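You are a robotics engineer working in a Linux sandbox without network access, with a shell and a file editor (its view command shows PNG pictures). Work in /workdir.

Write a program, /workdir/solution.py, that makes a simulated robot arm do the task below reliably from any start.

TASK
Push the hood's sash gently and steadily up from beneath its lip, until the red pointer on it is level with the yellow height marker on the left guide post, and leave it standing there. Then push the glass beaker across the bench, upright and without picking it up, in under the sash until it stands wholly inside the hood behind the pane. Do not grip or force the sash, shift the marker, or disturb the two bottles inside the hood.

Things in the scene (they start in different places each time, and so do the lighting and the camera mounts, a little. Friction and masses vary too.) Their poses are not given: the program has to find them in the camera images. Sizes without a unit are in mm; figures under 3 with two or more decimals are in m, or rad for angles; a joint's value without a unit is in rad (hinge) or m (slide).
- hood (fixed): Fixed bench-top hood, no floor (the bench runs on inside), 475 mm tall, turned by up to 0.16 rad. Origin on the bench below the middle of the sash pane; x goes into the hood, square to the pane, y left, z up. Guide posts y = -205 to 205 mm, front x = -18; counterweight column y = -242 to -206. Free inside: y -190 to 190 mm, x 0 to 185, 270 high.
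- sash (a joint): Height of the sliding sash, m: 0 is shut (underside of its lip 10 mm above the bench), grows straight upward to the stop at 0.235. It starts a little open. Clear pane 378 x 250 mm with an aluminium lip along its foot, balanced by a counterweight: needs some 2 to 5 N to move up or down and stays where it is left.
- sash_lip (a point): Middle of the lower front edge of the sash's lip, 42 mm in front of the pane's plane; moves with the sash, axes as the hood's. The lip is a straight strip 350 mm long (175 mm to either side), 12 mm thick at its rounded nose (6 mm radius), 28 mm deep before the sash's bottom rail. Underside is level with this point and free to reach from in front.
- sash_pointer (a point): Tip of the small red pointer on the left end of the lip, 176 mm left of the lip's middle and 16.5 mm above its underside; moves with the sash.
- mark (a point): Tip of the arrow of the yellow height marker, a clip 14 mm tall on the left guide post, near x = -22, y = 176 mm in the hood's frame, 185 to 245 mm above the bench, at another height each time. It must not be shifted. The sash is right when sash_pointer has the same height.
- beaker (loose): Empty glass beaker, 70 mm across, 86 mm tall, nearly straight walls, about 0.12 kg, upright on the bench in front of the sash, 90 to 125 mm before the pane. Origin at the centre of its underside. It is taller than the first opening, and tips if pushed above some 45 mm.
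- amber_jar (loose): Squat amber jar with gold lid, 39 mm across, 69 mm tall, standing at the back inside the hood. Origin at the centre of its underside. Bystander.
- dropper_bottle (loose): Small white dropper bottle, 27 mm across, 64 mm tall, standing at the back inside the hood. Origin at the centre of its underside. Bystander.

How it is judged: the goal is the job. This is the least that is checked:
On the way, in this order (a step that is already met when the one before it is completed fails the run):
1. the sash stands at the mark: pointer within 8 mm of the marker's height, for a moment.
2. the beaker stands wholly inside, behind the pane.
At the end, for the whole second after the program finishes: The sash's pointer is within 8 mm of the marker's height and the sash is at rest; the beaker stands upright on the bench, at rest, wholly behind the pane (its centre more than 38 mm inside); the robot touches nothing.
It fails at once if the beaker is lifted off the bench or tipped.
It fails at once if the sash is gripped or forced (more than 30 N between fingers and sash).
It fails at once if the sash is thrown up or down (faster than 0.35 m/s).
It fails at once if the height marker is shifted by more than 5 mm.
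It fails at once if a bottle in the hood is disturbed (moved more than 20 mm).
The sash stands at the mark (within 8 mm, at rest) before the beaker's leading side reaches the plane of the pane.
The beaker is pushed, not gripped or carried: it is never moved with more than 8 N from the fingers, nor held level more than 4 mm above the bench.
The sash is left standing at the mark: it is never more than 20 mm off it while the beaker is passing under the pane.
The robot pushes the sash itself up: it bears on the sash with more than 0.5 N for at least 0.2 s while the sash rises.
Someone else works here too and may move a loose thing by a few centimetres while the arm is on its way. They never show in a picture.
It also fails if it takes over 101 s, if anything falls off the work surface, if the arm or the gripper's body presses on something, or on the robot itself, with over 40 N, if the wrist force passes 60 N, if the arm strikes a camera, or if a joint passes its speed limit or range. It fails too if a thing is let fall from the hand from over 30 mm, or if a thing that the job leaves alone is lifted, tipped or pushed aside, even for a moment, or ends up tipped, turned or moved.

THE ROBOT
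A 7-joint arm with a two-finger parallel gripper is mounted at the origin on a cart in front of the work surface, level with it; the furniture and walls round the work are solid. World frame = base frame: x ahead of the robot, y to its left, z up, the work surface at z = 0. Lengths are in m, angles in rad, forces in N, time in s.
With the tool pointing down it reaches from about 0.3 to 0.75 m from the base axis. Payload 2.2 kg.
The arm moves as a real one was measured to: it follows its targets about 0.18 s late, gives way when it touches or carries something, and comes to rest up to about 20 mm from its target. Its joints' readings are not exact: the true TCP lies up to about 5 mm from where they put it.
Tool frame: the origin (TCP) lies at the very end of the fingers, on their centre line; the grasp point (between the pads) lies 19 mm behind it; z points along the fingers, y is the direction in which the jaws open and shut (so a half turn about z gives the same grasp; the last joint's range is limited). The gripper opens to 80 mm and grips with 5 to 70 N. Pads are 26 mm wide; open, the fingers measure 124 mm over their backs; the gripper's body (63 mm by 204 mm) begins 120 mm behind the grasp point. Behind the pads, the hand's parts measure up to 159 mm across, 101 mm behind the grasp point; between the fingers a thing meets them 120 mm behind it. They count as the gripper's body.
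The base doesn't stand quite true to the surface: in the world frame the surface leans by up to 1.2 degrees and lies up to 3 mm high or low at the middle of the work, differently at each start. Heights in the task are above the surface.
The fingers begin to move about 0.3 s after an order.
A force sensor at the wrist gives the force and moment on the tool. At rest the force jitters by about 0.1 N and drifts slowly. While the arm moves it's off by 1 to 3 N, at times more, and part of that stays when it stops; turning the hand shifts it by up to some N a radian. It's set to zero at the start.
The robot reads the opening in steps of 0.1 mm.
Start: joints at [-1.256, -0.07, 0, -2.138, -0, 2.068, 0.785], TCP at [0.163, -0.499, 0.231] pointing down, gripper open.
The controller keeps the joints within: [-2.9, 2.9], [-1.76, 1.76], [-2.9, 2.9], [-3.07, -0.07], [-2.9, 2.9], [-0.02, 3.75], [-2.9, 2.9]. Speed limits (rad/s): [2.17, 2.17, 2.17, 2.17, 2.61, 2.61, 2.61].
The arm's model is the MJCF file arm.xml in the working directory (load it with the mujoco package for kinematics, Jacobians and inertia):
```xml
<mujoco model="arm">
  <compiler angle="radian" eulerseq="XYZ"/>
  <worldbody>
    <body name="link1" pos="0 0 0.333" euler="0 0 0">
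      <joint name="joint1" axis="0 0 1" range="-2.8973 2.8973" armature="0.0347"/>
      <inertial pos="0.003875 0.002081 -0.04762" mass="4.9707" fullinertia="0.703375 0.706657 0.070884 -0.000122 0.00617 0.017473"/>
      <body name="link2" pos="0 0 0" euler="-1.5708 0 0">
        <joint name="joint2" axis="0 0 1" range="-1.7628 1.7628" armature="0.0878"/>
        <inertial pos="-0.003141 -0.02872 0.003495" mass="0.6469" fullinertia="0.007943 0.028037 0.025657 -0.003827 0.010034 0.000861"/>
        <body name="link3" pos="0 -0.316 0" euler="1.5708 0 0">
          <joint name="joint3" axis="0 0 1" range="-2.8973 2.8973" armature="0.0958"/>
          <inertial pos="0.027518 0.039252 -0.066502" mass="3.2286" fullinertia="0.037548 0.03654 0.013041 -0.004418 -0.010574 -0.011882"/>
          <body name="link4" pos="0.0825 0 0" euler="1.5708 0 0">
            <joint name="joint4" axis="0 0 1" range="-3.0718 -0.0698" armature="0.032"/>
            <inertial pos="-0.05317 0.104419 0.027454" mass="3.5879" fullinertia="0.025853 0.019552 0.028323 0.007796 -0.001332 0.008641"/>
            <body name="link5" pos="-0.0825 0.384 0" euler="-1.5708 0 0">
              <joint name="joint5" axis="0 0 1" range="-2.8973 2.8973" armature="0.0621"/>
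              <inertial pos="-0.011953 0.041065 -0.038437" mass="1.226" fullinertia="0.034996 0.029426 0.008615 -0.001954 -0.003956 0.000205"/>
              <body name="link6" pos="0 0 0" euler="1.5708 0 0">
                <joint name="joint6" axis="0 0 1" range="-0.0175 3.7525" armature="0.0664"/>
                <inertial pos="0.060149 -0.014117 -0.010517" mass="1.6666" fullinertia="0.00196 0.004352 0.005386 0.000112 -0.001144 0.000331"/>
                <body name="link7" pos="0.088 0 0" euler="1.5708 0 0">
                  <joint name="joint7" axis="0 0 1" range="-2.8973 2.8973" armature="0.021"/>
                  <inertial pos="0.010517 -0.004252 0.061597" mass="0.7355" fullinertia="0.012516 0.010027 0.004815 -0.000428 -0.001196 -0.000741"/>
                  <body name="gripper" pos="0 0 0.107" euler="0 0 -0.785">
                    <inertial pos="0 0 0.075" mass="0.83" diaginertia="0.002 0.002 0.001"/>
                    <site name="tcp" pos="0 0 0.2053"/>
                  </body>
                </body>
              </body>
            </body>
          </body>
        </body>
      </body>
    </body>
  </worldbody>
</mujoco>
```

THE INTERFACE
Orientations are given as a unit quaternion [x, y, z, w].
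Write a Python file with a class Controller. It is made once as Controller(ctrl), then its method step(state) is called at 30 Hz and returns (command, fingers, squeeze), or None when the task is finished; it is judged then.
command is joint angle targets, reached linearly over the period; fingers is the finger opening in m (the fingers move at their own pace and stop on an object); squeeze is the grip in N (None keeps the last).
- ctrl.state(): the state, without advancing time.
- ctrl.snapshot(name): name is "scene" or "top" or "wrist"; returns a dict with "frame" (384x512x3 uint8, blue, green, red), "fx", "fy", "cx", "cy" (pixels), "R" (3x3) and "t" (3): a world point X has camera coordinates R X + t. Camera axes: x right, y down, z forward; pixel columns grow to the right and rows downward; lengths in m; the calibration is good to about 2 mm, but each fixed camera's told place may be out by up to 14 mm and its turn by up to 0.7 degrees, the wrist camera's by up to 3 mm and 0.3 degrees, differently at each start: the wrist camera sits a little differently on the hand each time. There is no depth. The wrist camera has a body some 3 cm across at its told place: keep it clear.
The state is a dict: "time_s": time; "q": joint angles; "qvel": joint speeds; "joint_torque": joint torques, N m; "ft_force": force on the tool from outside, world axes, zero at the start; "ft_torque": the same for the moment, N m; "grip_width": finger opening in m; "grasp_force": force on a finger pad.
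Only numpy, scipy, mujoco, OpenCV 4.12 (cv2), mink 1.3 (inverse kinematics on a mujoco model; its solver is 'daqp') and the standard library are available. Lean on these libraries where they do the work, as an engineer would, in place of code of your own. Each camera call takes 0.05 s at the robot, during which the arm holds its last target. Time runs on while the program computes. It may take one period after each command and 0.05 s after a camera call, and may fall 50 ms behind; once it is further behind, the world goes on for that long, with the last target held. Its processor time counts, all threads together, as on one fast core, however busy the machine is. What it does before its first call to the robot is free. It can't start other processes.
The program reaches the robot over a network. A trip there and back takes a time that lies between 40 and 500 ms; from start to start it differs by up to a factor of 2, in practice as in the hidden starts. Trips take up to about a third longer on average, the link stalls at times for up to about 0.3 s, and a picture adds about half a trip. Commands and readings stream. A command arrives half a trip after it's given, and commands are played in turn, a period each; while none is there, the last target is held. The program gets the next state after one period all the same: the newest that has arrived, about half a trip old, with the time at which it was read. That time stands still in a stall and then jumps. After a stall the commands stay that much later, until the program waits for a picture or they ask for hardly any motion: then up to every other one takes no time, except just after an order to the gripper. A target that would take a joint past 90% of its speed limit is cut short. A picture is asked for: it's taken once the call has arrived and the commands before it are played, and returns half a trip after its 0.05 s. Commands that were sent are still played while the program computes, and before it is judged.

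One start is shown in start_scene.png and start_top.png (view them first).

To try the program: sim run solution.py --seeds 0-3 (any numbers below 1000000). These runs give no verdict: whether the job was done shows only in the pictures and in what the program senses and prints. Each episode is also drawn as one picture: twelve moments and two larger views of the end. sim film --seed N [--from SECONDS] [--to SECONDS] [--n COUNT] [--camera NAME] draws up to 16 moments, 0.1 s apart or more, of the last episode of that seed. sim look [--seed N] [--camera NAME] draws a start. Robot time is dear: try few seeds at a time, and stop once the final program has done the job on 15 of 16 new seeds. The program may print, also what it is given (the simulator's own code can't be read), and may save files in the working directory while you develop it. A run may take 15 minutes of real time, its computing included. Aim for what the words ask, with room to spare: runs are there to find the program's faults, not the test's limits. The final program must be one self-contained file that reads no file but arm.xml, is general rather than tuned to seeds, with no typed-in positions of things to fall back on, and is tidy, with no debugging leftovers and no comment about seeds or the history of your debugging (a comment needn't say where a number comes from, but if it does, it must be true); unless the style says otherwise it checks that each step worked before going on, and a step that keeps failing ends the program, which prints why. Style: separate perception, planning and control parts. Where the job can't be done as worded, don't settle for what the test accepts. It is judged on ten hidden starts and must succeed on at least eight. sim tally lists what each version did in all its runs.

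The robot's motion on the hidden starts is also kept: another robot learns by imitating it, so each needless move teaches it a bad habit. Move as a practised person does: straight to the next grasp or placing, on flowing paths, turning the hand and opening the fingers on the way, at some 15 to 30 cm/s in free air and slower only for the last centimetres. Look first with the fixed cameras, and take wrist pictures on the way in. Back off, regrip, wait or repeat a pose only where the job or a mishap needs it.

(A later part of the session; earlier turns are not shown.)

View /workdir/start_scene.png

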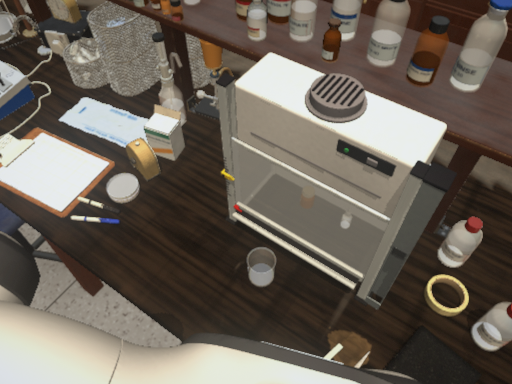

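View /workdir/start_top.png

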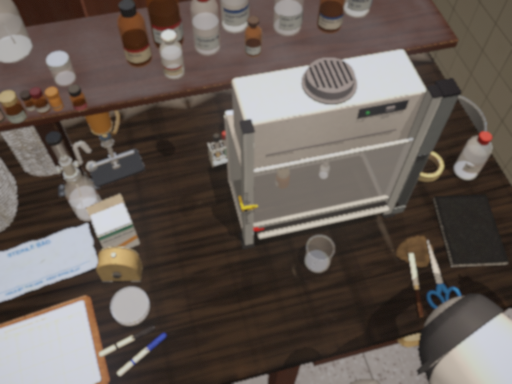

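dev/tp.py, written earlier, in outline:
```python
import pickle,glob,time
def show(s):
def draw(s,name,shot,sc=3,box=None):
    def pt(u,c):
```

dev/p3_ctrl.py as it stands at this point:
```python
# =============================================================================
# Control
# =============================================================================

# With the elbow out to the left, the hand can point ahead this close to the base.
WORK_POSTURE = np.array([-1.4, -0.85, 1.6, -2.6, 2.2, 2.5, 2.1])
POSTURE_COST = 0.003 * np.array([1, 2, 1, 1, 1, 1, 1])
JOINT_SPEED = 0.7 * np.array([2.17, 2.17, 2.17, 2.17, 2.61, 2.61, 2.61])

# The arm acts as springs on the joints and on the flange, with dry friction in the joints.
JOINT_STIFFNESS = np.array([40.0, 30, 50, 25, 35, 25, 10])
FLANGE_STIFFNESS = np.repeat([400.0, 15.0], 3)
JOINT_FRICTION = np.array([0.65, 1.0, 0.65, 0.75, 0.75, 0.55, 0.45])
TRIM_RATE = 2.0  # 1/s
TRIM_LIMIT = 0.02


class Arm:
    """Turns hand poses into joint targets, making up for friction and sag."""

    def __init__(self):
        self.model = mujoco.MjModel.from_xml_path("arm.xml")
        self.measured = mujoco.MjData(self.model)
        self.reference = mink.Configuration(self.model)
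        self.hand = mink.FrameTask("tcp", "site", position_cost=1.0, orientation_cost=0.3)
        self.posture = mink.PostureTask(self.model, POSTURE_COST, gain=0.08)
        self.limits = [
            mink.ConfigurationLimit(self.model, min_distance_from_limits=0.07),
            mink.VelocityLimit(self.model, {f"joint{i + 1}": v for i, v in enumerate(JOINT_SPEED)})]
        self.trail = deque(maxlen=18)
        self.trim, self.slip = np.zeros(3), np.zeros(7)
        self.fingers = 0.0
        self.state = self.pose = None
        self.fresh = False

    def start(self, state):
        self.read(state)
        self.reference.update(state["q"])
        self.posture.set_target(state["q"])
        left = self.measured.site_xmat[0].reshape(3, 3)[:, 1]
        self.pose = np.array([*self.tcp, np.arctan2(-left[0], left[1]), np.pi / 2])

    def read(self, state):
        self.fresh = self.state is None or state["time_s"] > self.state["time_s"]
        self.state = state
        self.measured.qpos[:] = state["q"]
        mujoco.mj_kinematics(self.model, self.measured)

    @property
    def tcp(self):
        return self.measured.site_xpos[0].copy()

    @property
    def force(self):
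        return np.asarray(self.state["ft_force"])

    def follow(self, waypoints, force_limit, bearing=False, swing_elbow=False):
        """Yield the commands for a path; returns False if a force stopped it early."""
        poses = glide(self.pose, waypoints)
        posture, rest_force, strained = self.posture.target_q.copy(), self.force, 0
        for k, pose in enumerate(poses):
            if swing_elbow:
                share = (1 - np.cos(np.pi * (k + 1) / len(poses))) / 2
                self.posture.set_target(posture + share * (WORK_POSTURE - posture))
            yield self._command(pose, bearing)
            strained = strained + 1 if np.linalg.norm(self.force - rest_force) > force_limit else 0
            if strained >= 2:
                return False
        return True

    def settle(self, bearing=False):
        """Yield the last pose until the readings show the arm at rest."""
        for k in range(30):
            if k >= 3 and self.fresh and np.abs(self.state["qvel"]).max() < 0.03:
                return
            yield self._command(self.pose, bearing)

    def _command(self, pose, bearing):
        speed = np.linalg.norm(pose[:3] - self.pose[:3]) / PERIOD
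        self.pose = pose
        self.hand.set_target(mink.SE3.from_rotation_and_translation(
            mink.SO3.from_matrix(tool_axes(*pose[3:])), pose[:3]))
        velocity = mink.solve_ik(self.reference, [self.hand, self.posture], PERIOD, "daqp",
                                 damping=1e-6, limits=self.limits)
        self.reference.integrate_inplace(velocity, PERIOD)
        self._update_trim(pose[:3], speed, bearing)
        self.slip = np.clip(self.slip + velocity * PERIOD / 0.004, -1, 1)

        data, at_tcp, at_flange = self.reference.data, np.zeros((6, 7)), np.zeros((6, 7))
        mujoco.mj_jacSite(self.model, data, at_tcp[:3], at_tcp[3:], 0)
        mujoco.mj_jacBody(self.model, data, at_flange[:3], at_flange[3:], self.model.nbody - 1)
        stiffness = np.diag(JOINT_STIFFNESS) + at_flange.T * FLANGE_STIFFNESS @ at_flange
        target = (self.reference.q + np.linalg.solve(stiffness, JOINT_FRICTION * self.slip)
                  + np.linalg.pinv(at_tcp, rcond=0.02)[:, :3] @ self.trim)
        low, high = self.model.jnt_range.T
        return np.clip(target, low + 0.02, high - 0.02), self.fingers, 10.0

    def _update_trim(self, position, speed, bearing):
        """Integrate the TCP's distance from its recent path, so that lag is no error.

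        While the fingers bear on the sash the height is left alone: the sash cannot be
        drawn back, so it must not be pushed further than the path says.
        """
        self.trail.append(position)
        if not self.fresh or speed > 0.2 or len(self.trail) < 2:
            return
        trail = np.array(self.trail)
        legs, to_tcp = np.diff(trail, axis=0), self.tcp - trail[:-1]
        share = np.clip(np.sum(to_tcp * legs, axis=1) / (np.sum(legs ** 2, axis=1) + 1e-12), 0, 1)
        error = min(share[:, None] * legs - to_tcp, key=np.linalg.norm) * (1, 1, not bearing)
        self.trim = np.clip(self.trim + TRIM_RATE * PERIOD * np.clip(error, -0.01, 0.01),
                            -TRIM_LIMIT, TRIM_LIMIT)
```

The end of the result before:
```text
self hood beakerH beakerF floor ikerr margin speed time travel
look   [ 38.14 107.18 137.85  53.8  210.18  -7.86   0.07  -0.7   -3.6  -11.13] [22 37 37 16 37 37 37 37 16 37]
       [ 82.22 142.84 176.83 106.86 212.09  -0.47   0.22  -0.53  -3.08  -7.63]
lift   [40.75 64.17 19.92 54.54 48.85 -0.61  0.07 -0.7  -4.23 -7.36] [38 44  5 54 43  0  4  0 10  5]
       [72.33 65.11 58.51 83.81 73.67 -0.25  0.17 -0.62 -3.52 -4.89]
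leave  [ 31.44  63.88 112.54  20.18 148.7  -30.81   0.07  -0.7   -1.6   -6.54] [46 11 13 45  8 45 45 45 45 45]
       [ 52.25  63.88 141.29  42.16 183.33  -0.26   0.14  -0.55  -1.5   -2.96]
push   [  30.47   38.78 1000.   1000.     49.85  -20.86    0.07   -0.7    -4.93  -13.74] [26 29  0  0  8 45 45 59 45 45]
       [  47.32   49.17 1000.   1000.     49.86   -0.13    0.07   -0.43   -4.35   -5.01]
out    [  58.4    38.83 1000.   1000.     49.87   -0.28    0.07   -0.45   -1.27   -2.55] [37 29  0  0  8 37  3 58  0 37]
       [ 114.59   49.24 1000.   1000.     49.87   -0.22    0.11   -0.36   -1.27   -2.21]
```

```bash
cd /workdir; python - <<'E'
s=open('dev/p3_ctrl.py').read()
a=s.index('        posture, rest_force, strained');b=s.index('            strained = strained + 1')
s=s[:a]+'''        ticks = np.arange(len(poses))
        posture, rest_force = self.posture.target_q.copy(), self.force
        clock, pace, strained = 0.0, 1.0, 0
        while clock < ticks[-1]:
            clock += pace
            if swing_elbow:
                share = (1 - np.cos(np.pi * clock / ticks[-1])) / 2
                self.posture.set_target(posture + share * (WORK_POSTURE - posture))
            before = self.reference.q
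            yield self._command(np.array([np.interp(clock, ticks, c) for c in poses.T]), bearing)
            hurried = np.any(np.abs(self.reference.q - before) > 0.85 * JOINT_SPEED * PERIOD)
            pace = np.clip(pace * 0.85 if hurried else pace + 0.03, 0.2, 1)
'''+s[b:]
open('dev/p3_ctrl.py','w').write(s)
E
cat > dev/p4_job.py <<'E'
# =============================================================================
# The job
# =============================================================================

TRIES = 3
GAP_TOLERANCE = 0.003
STOP_SHORT = 0.005  # the main stroke ends this far from the mark; the rest is done by eye
BEAKER_INSIDE = 0.048  # least distance of the beaker's centre behind the pane


class Controller:
    def __init__(self, ctrl):
        self.ctrl = ctrl
        self.arm = Arm()
        self.scene = None
        self.commands = self.job()

    def step(self, state):
        self.arm.read(state)
        try:
            return next(self.commands, None)
        except StepFailed as failure:
            print(f"Stopped: {failure}")
            return None

    def job(self):
        self.arm.start(self.arm.state)
        self.survey()
        yield from self.approach()
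        yield from self.set_sash()
        yield from self.push_beaker()
        print(f"Done: pointer {1000 * abs(self.scene.gap):.0f} mm off the mark, "
              f"beaker {1000 * self.scene.beaker[0]:.0f} mm behind the pane.")

    def pictures(self, *names):
        return [Picture(name, self.ctrl.snapshot(name)) for name in names]

    def here(self):
        return self.scene.to_hood(self.arm.pose[:3])

    def survey(self):
        for tries_left in reversed(range(TRIES)):
            try:
                self.scene = Scene(self.pictures("scene", "top"))
                return
            except StepFailed:
                if not tries_left:
                    raise

    def approach(self):
        path = plan_first_look(self.scene, self.arm.pose)
        if not (yield from self.arm.follow(path, force_limit=12, swing_elbow=True)):
            raise StepFailed("the hand met something on its way to the hood")
        if not any(self.scene.see_hood(*self.pictures("wrist")) for _ in range(TRIES)):
            raise StepFailed("the wrist camera does not show the lip")

    def look_at_sash(self):
        for _ in range(TRIES):
            if self.scene.see_sash(self.pictures("wrist", "top", "scene")):
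                return
        raise StepFailed("no camera shows the sash's pointer")

    def set_sash(self):
        """Bring the pointer to the mark. Leaves the hand above the beaker."""
        arm, scene = self.arm, self.scene
        for _ in range(TRIES):
            direction = np.sign(scene.gap)
            travel = scene.gap - direction * STOP_SHORT
            free = yield from arm.follow(plan_move_sash(scene, self.here(), travel), force_limit=14)
            yield from arm.settle(bearing=True)
            self.look_at_sash()
            for _ in range(4):
                if not (free and GAP_TOLERANCE < direction * scene.gap < 0.035):
                    break
                free = yield from arm.follow(plan_nudge(scene, arm.pose, scene.gap),
                                             force_limit=10, bearing=True)
                yield from arm.settle(bearing=True)
                self.look_at_sash()
            away = plan_leave_lip(scene, self.here(), direction)
            if abs(scene.gap) < 0.005:
                arm.fingers = 0.0
                yield from arm.follow(away + plan_beaker_look(scene), force_limit=15)
                return
            yield from arm.follow(away, force_limit=15)
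        raise StepFailed(f"the pointer stays {1000 * scene.gap:.0f} mm below the mark")

    def push_beaker(self):
        arm, scene = self.arm, self.scene
        arm.fingers = PUSH_OPENING
        for _ in range(15): yield arm._command(arm.pose, False)
        scene.see_beaker(*self.pictures("wrist"), scene.beaker)
        yield from arm.follow(plan_push(scene, self.here()), force_limit=7)
        yield from arm.settle()
        self.pictures("wrist")
        yield from arm.follow(plan_withdraw(scene, self.here()), force_limit=10)
        scene.see_beaker(*self.pictures("wrist"), (BEAKER_GOAL, scene.beaker[1]))
        self.look_at_sash()
E
cat > dev/wrap.py <<'E'


import pickle, time, os
_Base = Controller
class _Ctl:
    def __init__(s, c, o): s.c, s.o = c, o
    def state(s): return s.c.state()
    def snapshot(s, n):
        p = s.c.snapshot(n); s.o.pics.append(dict(p, name=n, k=len(s.o.log))); return p
class Controller(_Base):
    def __init__(s, ctrl):
        s.pics, s.log, s.est = [], [], []; s.last = None
        super().__init__(_Ctl(ctrl, s))
    def step(s, st):
        c = super().step(st)
        if s.scene is not None and (s.last is None or np.any(s.last != s.scene.state)):
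            s.last = s.scene.state.copy(); s.est.append((len(s.log), s.last)); x = s.last * 1e3
            print(f"t={st['time_s']:.1f} hood {(x[HOOD]+x[OFFSET]).round(1)} yaw {x[YAW]:.0f} lean {x[LEAN].round()} lip {x[LIP]:.1f} mark {x[MARK]:.1f} gap {s.scene.gap*1e3:.1f} beaker {x[BEAKER].round(1)} tcp {(s.scene.to_hood(s.arm.tcp)*1e3).round(1)}")
        s.log.append((st, c, s.arm.pose.copy(), s.arm.tcp, s.arm.trim.copy()))
        if c is None:
            key = '%05d' % (int(abs(s.pics[0]['t']).sum() * 1e6) % 100000)
            print('key', key)
            pickle.dump((s.log, s.pics, s.est), open(f'data/run_{key}.pkl', 'wb'))
        return c
E
cat > dev/build.sh <<'E'
cd /workdir; cat dev/p0_head.py dev/p1_perc.py dev/p2_plan.py dev/p3_ctrl.py dev/p4_job.py > solution.py; cat solution.py dev/wrap.py > dev/logged.py
E
sh dev/build.sh; python dev/sweep.py | tail -11; sim run dev/logged.py --seeds 2
```

```text
self hood beakerH beakerF floor ikerr margin speed time travel
look   [ 38.21 107.18 144.85  56.2  211.91  -4.37   0.07  -0.7   -4.07 -11.96] [22 37 37 54 20 16 11 11 16 37]
       [ 82.29 142.83 176.83 106.86 212.09  -0.47   0.22  -0.53  -3.05  -7.62]
lift   [40.85 64.17 19.93 54.54 48.85 -0.62  0.07 -0.66 -4.23 -7.36] [38 44  5 54 10 37  4 15  5  5]
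       [72.38 65.14 58.56 83.81 73.67 -0.22  0.17 -0.6  -3.5  -4.87]
leave  [ 33.    63.98 112.54  34.61 148.7   -3.16   0.07  -0.7   -2.8   -8.58] [46 11 13  8  8 45  5 45 45 45]
       [ 52.95  63.99 141.39  42.49 183.33  -0.24   0.15  -0.55  -1.5   -2.96]
push   [  30.47   38.78 1000.   1000.     49.85   -1.68    0.07   -0.7    -5.8   -11.56] [26 29  0  0  8  4  0 45 45  4]
       [  47.13   49.17 1000.   1000.     49.86   -0.13    0.07   -0.43   -4.38   -5.01]
out    [  58.4    39.04 1000.   1000.     49.94   -0.28    0.07   -0.45   -1.23   -2.55] [37 29  0  0 54 37  3 58  0 37]
       [ 114.59   49.54 1000.   1000.     49.94   -0.22    0.11   -0.36   -1.23   -2.21]
seed 2: ran (20.36 s)
  peaks (forces smoothed over 0.04 s; joint_speed as a share of its limit): {'wrist_N': 5.05, 'joint_speed': 0.56}
  printed:
    t=0.0 hood [588.3 -36.9   0.9] yaw -123 lean [1. 6.] lip 71.8 mark 239.6 gap 151.3 beaker [-117.8  -87.3] tcp [-367.9 -509.5  226.4]
    t=3.5 hood [586.1 -42.8  -0.6] yaw -124 lean [0. 9.] lip 71.9 mark 239.0 gap 150.6 beaker [-111.2  -86. ] tcp [-126.5    5.2  150.6]
    t=7.8 hood [590.6 -41.   -1.9] yaw -125 lean [ 2. 15.] lip 210.2 mark 233.8 gap 7.1 beaker [-115.8  -88.5] tcp [-32.1  54.1 187.4]
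    t=9.1 hood [590.1 -41.1  -1.4] yaw -127 lean [ 1. 14.] lip 216.2 mark 233.8 gap 1.1 beaker [-115.1  -88.4] tcp [-31.5  53.9 193. ]
    t=11.6 hood [590.3 -40.9  -2.8] yaw -126 lean [ 3. 13.] lip 216.5 mark 234.1 gap 1.1 beaker [-117.7  -89.3] tcp [-163.8  -83.3  133.4]
    Done: pointer 7 mm off the mark, beaker 67 mm behind the pane.
    t=18.1 hood [591.  -40.7  -2. ] yaw -126 lean [ 3. 11.] lip 210.1 mark 234.1 gap 7.5 beaker [ 66.9 -89.8] tcp [-57.1 -88.9  98.2]
    key 81319
seed 2 drawn, picture: /workdir/pics/film_14_2.png
1 run
```

View /workdir/pics/film_14_2.png

```bash
cd /workdir; cat > dev/show.py <<'E'
import sys;sys.path.insert(0,'dev')
from tp import *
log,pics,est=pickle.load(open(f'data/run_{sys.argv[1]}.pkl','rb'))
s=Scene.__new__(Scene);step=int(sys.argv[2]) if len(sys.argv)>2 else 6
def at(k):
    s.state=[e for j,e in est if j<=k][-1];return s
ims=[]
for p in pics[2:]:
    at(p['k']);im=draw(s,p['name'],p,1) if p['name']=='wrist' else None
    if im is None:
        c=project(s.state,Picture(p['name'],p),place(s.state,'arrow')).astype(int);im=cv2.resize(p['frame'][c[1]-24:c[1]+24,c[0]-24:c[0]+40],None,fx=8,fy=8,interpolation=cv2.INTER_CUBIC)
    ims.append(np.ascontiguousarray(im))
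cv2.imwrite('pics/a.png',grid(ims,3))
for k in range(0,len(log),step):
    st,c,pose,tcp,trim=log[k];at(k);ref=log[max(k-9,0)][2]
    print(k,'%.2f'%st['time_s'],'ref',s.to_hood(ref[:3])*1e3,np.degrees(ref[3:]),'err',(tcp-ref[:3])*1e3,'trim',trim*1e3,'F',st['ft_force'],'w %.0f'%(st['grip_width']*1e3))
E
python dev/show.py 81319
```

View /workdir/pics/a.png

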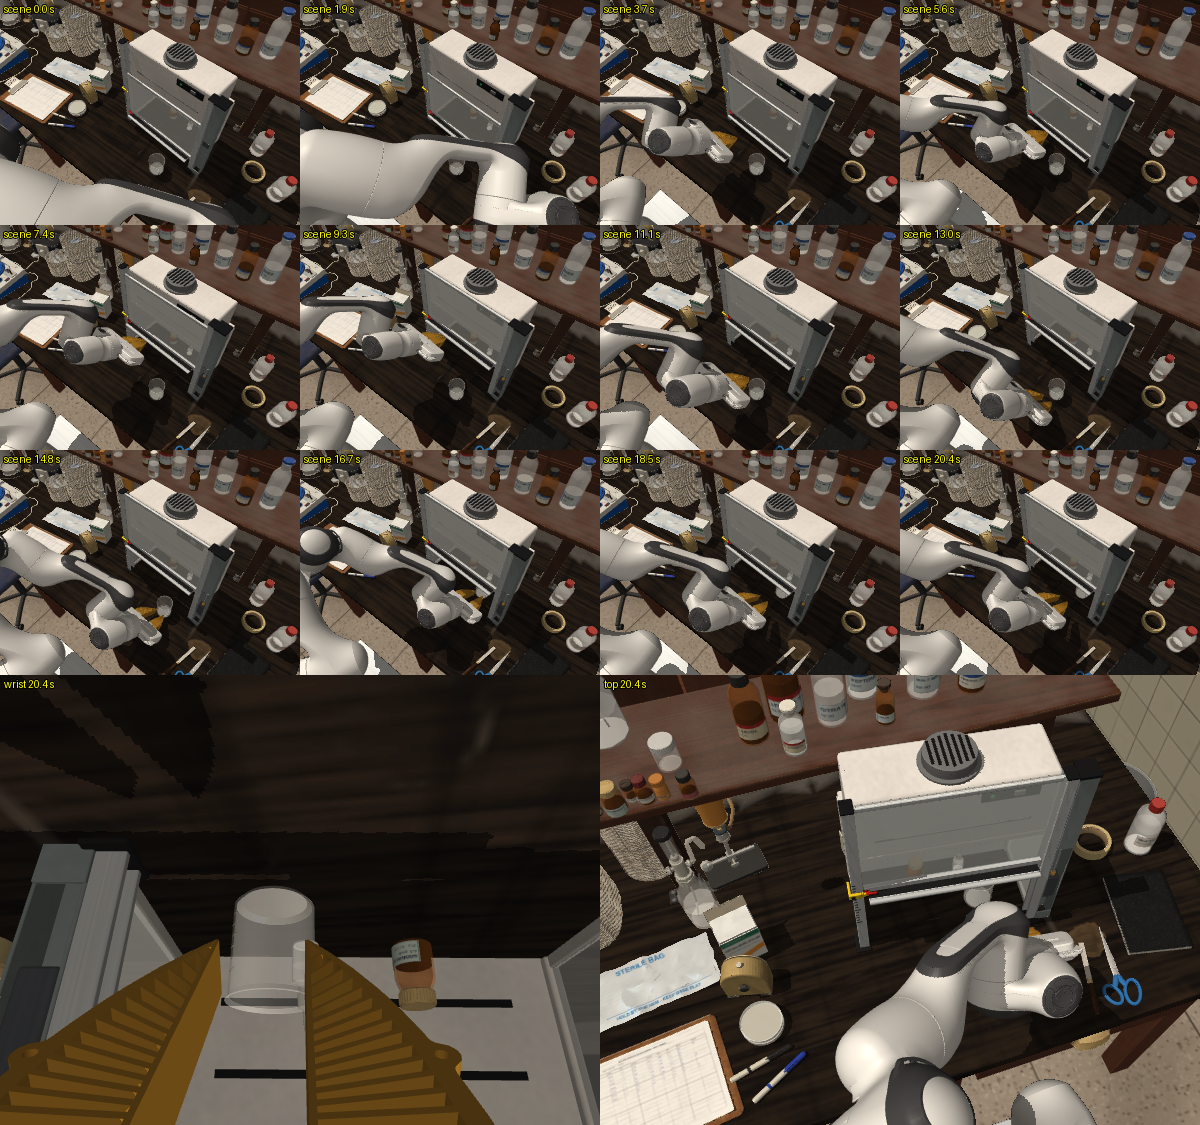

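```text
0 0.00 ref [-367.6 -509.2  226.3] [107.9  90. ] err [-0.4 -0.2  0.1] trim [0. 0. 0.] F [0. 0. 0.] w 81
6 0.57 ref [-367.6 -509.2  226.3] [107.9  90. ] err [-0.4 -0.2  0. ] trim [ 0.2  0.1 -0. ] F [ 0.1 -0.4  0.2] w 81
12 0.78 ref [-365.  -507.3  225.9] [107.3  89.7] err [-2.   1.4 -2.7] trim [ 0.5 -0.2  0.5] F [-0.6 -1.   0.6] w 81
18 0.97 ref [-347.5 -493.7  223.1] [102.9  88.2] err [-4.3  2.  -4.2] trim [ 0.5 -0.2  0.5] F [-0.9 -0.2  1.2] w 66
24 1.18 ref [-316.4 -467.1  217.9] [94.5 85.2] err [-3.6  2.6 -4.1] trim [ 0.5 -0.2  0.5] F [-0.7 -0.7 -0.2] w 46
30 1.38 ref [-284.9 -436.2  212.1] [85.3 82. ] err [-1.4  2.7 -4.5] trim [ 0.5 -0.2  0.5] F [ 0.4 -1.3 -0.7] w 26
36 1.57 ref [-256.  -403.2  206.2] [76.  78.8] err [-0.2  0.8 -4.2] trim [ 0.5 -0.2  0.5] F [-0.1 -0.   0.1] w 6
42 1.77 ref [-229.9 -368.1  200.3] [66.7 75.5] err [ 1.4 -1.  -3.7] trim [ 0.5 -0.2  0.5] F [-0.  -0.8 -0.1] w 1
48 1.98 ref [-206.6 -331.2  194.4] [57.3 72.2] err [ 3.8 -2.4 -3.9] trim [ 0.5 -0.2  0.5] F [-0.7 -0.1 -1. ] w 1
54 2.17 ref [-186.3 -292.5  188.4] [48. 69.] err [ 5.5 -4.  -2.4] trim [ 0.5 -0.2  0.5] F [-0.4 -0.4  0. ] w 1
60 2.38 ref [-169.  -252.1  182.5] [38.8 65.7] err [ 9.9 -1.  -0.5] trim [ 0.5 -0.2  0.5] F [-0.8 -0.5 -0.1] w 1
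66 2.58 ref [-154.7 -210.4  176.7] [29.6 62.5] err [12.8  1.8  0.8] trim [ 0.5 -0.2  0.5] F [-0.3 -0.6  1. ] w 1
72 2.77 ref [-143.3 -167.4  170.8] [20.5 59.3] err [13.4  5.3 -0.5] trim [ 0.5 -0.2  0.5] F [-0.1  0.5 -1. ] w 1
78 2.98 ref [-134.8 -123.3  165.1] [11.6 56.2] err [11.1  7.  -3.4] trim [ 0.5 -0.2  0.5] F [-0.  -0.9  0.1] w 1
84 3.17 ref [-129.   -78.4  159.4] [ 2.9 53.1] err [ 7.6  7.6 -5.3] trim [-0.8  0.2  1.3] F [-0.  -0.9 -0. ] w 1
90 3.38 ref [-125.9  -34.3  154.1] [-5.4 50.2] err [ 3.2  7.2 -4. ] trim [-2.1  0.6  2.9] F [-0.9 -0.1  0.3] w 1
96 3.79 ref [-124.    -0.7  151.8] [-10.5  48.4] err [-4.9 14.1 -1.9] trim [-1.6  0.2  3.3] F [-0.2 -0.1  0.3] w 1
102 3.99 ref [-124.     5.8  151.1] [-11.7  48. ] err [-6.2  6.9 -1.7] trim [ 1.3 -1.7  3.5] F [-0.1  0.  -0. ] w 1
108 4.19 ref [-121.3   11.1  149.2] [-11.2  47.1] err [-5.8  2.  -1.1] trim [ 4.  -3.3  4. ] F [-1.  -0.4  1. ] w 1
114 4.38 ref [-109.6   32.7  136.6] [-9.1 43.5] err [-5.3 -3.1  0.6] trim [ 5.4 -3.8  4.8] F [-1.1 -0.3  0.3] w 1
120 4.59 ref [-97.3  50.5 109.2] [-7.4 40.1] err [-1.3  0.4  2.9] trim [ 6.  -4.   5.1] F [-0.2  0.4  0.2] w 1
126 4.79 ref [-88.6  54.   72.5] [-7.1 38.8] err [0.8 2.  5.5] trim [ 5.5 -4.7  5. ] F [-0.1  0.6 -0.8] w 1
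132 4.99 ref [-75.4  54.   48.2] [-7.1 38.2] err [0.4 1.9 4.2] trim [ 4.5 -5.5  4.5] F [-0.9 -0.3 -1.6] w 1
138 5.18 ref [-56.9  54.   42.9] [-7.1 38. ] err [-4.6 -0.1 -0.7] trim [ 4.3 -5.5  4. ] F [-0.6 -0.4 -1.1] w 1
144 5.39 ref [-41.4  54.   42.9] [-7.1 38. ] err [-2.1 -3.2 -0.6] trim [ 4.4 -4.8  4.5] F [-0.7  0.4 -0.4] w 1
150 5.59 ref [-30.7  54.   44.3] [-7.1 38. ] err [ 0.8 -6.3 -0.1] trim [ 4.6 -2.7  4.7] F [-0.6  0.2 -0.4] w 1
156 5.78 ref [-27.1  54.   51.9] [-7.1 38. ] err [-0.1 -5.8 -4. ] trim [ 4.1 -0.2  5. ] F [-1.2 -0.4 -2.6] w 1
162 5.99 ref [-27.   54.   62.7] [-7.1 38. ] err [-1.2 -4.2 -5.5] trim [4.4 1.8 5. ] F [-1.9 -1.1 -3.1] w 1
168 6.19 ref [-27.   54.   75.8] [-7.1 38. ] err [-1.8 -1.8 -5.4] trim [5.  2.9 5. ] F [-2.2 -1.1 -2.9] w 1
174 6.38 ref [-27.   54.   90.9] [-7.1 38. ] err [-2.2 -0.4 -6.6] trim [5.8 3.2 5. ] F [-2.5 -1.1 -3.4] w 1
180 6.59 ref [-27.   54.  107.3] [-7.1 38. ] err [-2.4 -0.3 -6.5] trim [6.7 3.3 5. ] F [-2.8 -1.5 -3.2] w 1
186 6.79 ref [-27.   54.  124.5] [-7.1 38. ] err [-2.5 -0.7 -7.3] trim [7.6 3.5 5. ] F [-2.8 -1.  -3.2] w 1
192 6.98 ref [-27.  54. 142.] [-7.1 38. ] err [-2.7 -1.1 -8.9] trim [8.7 3.9 5. ] F [-3.6 -1.7 -2.6] w 1
198 7.18 ref [-27.   54.  159.8] [-7.1 38. ] err [-2.6 -1.1 -9.9] trim [9.7 4.4 5. ] F [-4.4 -1.3 -2.7] w 1
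204 7.38 ref [-27.   54.  177.7] [-7.1 38. ] err [ -1.9  -0.3 -10.7] trim [10.6  4.6  5. ] F [-4.6 -1.1 -3.1] w 1
210 7.59 ref [-27.   54.  191.7] [-7.1 38. ] err [-0.3  1.5 -9.4] trim [11.   4.4  5. ] F [-3.3 -1.  -1.3] w 1
216 7.78 ref [-32.6  51.9 194.5] [-7.1 38. ] err [ 0.6  2.2 -7.1] trim [10.8  3.6  5. ] F [-3.5 -0.7 -2.2] w 1
222 8.63 ref [-32.6  51.9 194.5] [-7.1 38. ] err [ 0.6  2.1 -7.2] trim [10.5  2.7  5. ] F [-2.8 -0.3 -2. ] w 1
228 8.83 ref [-32.6  51.9 197.2] [-7.1 38. ] err [ 0.7  2.1 -8.5] trim [10.3  1.9  5. ] F [-4.7 -0.2 -2.4] w 1
234 9.03 ref [-32.6  51.9 201.6] [-7.1 38. ] err [ 0.6  2.  -8.9] trim [10.  1.  5.] F [-4.5  0.3 -2.4] w 1
240 9.88 ref [-31.9  51.8 201.2] [-7.1 38. ] err [ 0.6  1.9 -7.9] trim [9.3 0.3 6.4] F [-4.1  0.4 -2.4] w 1
246 10.07 ref [-32.6  51.8 200.3] [-7.1 38. ] err [ 1.1  2.  -7.1] trim [ 7.7 -0.3  7.7] F [-1.8 -0.4 -1.1] w 1
252 10.28 ref [-44.3  51.8 187.8] [-7.2 38. ] err [8.6 2.1 1.1] trim [ 6.8 -0.7  8.4] F [ 0.8 -0.5  0. ] w 1
258 10.47 ref [-73.6  47.8 174.3] [-7.3 38.4] err [11.8  1.   3.8] trim [ 6.8 -0.7  8.4] F [-0.5  0.4 -0.7] w 1
264 10.67 ref [-104.1   15.1  161.9] [-7.3 41.2] err [12.7  9.4  7.3] trim [ 6.8 -0.7  8.4] F [-0.2  1.1 -0.9] w 1
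270 10.87 ref [-131.1  -27.6  148.8] [-7.3 45. ] err [12.2  7.   7.5] trim [6.  0.3 7.3] F [-0.5 -0.7  0.1] w 1
276 11.07 ref [-153.6  -67.3  137.1] [-7.3 48.5] err [8.4 3.8 4. ] trim [4.6 1.8 6.2] F [-0.4 -0.9  0.7] w 1
282 11.27 ref [-163.9  -86.3  131.6] [-7.3 50.2] err [4.7 3.1 0.9] trim [3.6 2.5 6. ] F [-0.6 -0.7 -0.4] w 1
288 11.47 ref [-165.1  -88.4  131. ] [-7.3 50.4] err [2.3 3.7 0.2] trim [3.4 2.6 6.3] F [-0.6 -0.5  0. ] w 1
294 11.88 ref [-165.2  -88.2  132.7] [-7.3 50.4] err [1.6 4.7 1.5] trim [2.9 1.3 6.2] F [-0.1 -0.4 -0.2] w 29
300 12.09 ref [-165.2  -88.2  132.7] [-7.3 50.4] err [1.1 4.4 1.5] trim [ 2.4 -0.5  5.6] F [ 0.  -0.3  0.1] w 38
306 12.29 ref [-169.3  -88.4  127.9] [-7.2 51.2] err [1.3 3.6 1.9] trim [ 2.3 -2.2  5.3] F [ 0.4  0.1 -0.1] w 38
312 12.49 ref [-182.   -89.1  103.3] [-7.2 54.4] err [2.2 1.6 6.2] trim [ 2.4 -3.   5.2] F [ 0.2 -1.   0.4] w 38
318 12.69 ref [-185.5  -89.3   71.9] [-7.2 56.8] err [-3.  -0.3  5.9] trim [ 3.  -3.3  5.1] F [-0.6 -0.6  0.3] w 38
324 12.88 ref [-184.1  -89.3   46.6] [-7.2 57.9] err [-3.6 -2.6  6. ] trim [ 4.4 -2.6  5.1] F [-0.3  0.4 -0.1] w 38
330 13.09 ref [-179.2  -89.3   28.4] [-7.2 57.8] err [-1.5 -2.3  4.7] trim [ 4.8 -1.5  5.2] F [-0.4 -0.2 -0.3] w 38
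336 13.28 ref [-168.9  -89.3   21.6] [-7.2 56.4] err [-0.8 -0.   3.2] trim [ 4.3 -0.9  4.4] F [-0.1  0.4 -0.3] w 38
342 13.49 ref [-159.5  -89.3   21. ] [-7.2 54.9] err [0.3 2.3 2. ] trim [ 4.2 -1.5  3.5] F [-0.4 -0.  -0.1] w 38
348 13.68 ref [-151.5  -89.3   21. ] [-7.2 53.4] err [-0.4  3.3  1. ] trim [ 4.  -2.7  2.9] F [-0.3 -0.2 -0.2] w 38
354 13.88 ref [-143.9  -89.3   21. ] [-7.2 52. ] err [-1.   2.3  0.2] trim [ 3.9 -3.7  2.7] F [-0.8  0.1 -0. ] w 38
360 14.09 ref [-136.1  -89.3   21. ] [-7.2 50.5] err [-0.7  1.  -0.2] trim [ 3.8 -4.3  2.8] F [-0.2 -0.3  0.1] w 38
366 14.29 ref [-127.6  -89.3   21. ] [-7.2 48.8] err [-0.8  0.1 -0.2] trim [ 3.8 -4.4  2.9] F [-0.7  0.1 -0.6] w 38
372 14.49 ref [-117.9  -89.3   21. ] [-7.2 46.8] err [-1.  -0.  -0.1] trim [ 3.8 -4.4  3. ] F [-0.3 -0.3 -0.2] w 38
378 14.68 ref [-106.3  -89.3   21. ] [-7.2 44.7] err [-1.9  0.1  0. ] trim [ 3.8 -4.3  3. ] F [-0.7 -0.1 -0.2] w 38
384 14.89 ref [-93.2 -89.3  21. ] [-7.2 42.6] err [-1.6  0.2  0.1] trim [ 3.8 -4.3  3. ] F [-0.6  0.2 -0.4] w 38
390 15.09 ref [-78.8 -89.3  21. ] [-7.2 40.7] err [-1.9  0.1  0.2] trim [ 3.8 -4.3  2.9] F [-1.7  0.4 -0.2] w 38
396 15.29 ref [-63.8 -89.3  21. ] [-7.2 39.1] err [-2.2 -0.1  0.1] trim [ 3.8 -4.2  2.9] F [-1.  -0.1  0. ] w 38
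402 15.49 ref [-48.1 -89.3  21. ] [-7.2 38.2] err [-2.4 -0.   0. ] trim [ 3.8 -4.   2.9] F [-1.1  0.1  0.4] w 38
408 15.68 ref [-32.1 -89.3  21. ] [-7.2 38. ] err [-3.1 -0.3  0.3] trim [ 3.9 -3.8  2.8] F [-0.4  0.1  0.3] w 38
414 15.89 ref [-16.1 -89.3  21. ] [-7.2 38. ] err [-2.2 -0.2  0.6] trim [ 3.9 -3.6  2.6] F [-0.4  0.1  0.3] w 38
420 16.09 ref [ -0.1 -89.3  21. ] [-7.2 38. ] err [-2.2  0.1  0.7] trim [ 3.9 -3.5  2.4] F [-0.8  0.5  0.2] w 38
426 16.28 ref [ 15.9 -89.3  21. ] [-7.2 38. ] err [-2.9  0.3  0.5] trim [ 3.9 -3.4  2.2] F [-0.3 -0.2 -0.1] w 38
432 16.49 ref [ 29.8 -89.3  21. ] [-7.2 38. ] err [-1.8  0.1  0.1] trim [ 3.9 -3.4  2.1] F [-0.1 -0.6 -0. ] w 38
438 16.69 ref [ 32.  -89.3  21. ] [-7.2 38. ] err [ 1.2 -0.9 -0.4] trim [ 3.7 -3.2  2.1] F [-0.6 -0.2  0. ] w 38
444 17.12 ref [ 32.  -89.3  21. ] [-7.2 38. ] err [ 0.9 -1.3 -1.3] trim [ 3.4 -2.7  2.6] F [-0.5 -0.  -0. ] w 38
450 17.32 ref [ 29.7 -89.3  21.6] [-7.2 38. ] err [ 2.3 -1.3 -1.5] trim [ 3.1 -2.2  3.1] F [ 0.1  0.  -0.3] w 38
456 17.51 ref [ 11.4 -89.3  29.2] [-7.2 38.4] err [ 8.7 -3.3 -3.1] trim [ 3.1 -1.5  3. ] F [ 0.3 -0.4 -1.2] w 38
462 17.72 ref [-11.8 -89.3  44.9] [-7.2 39.3] err [ 9.1 -2.4 -2.5] trim [ 3.  -1.1  2.6] F [-0.3 -0.5 -1. ] w 38
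468 17.92 ref [-37.4 -89.3  68.3] [-7.2 41. ] err [ 9.7 -2.  -1.7] trim [ 1.7 -0.5  1.2] F [-0.3 -0.8 -0.5] w 38
474 18.12 ref [-63.6 -89.3  96.6] [-7.2 43. ] err [ 9.9 -1.  -0.7] trim [-0.3 -0.1 -0.7] F [0.1 0.2 0.7] w 38
```

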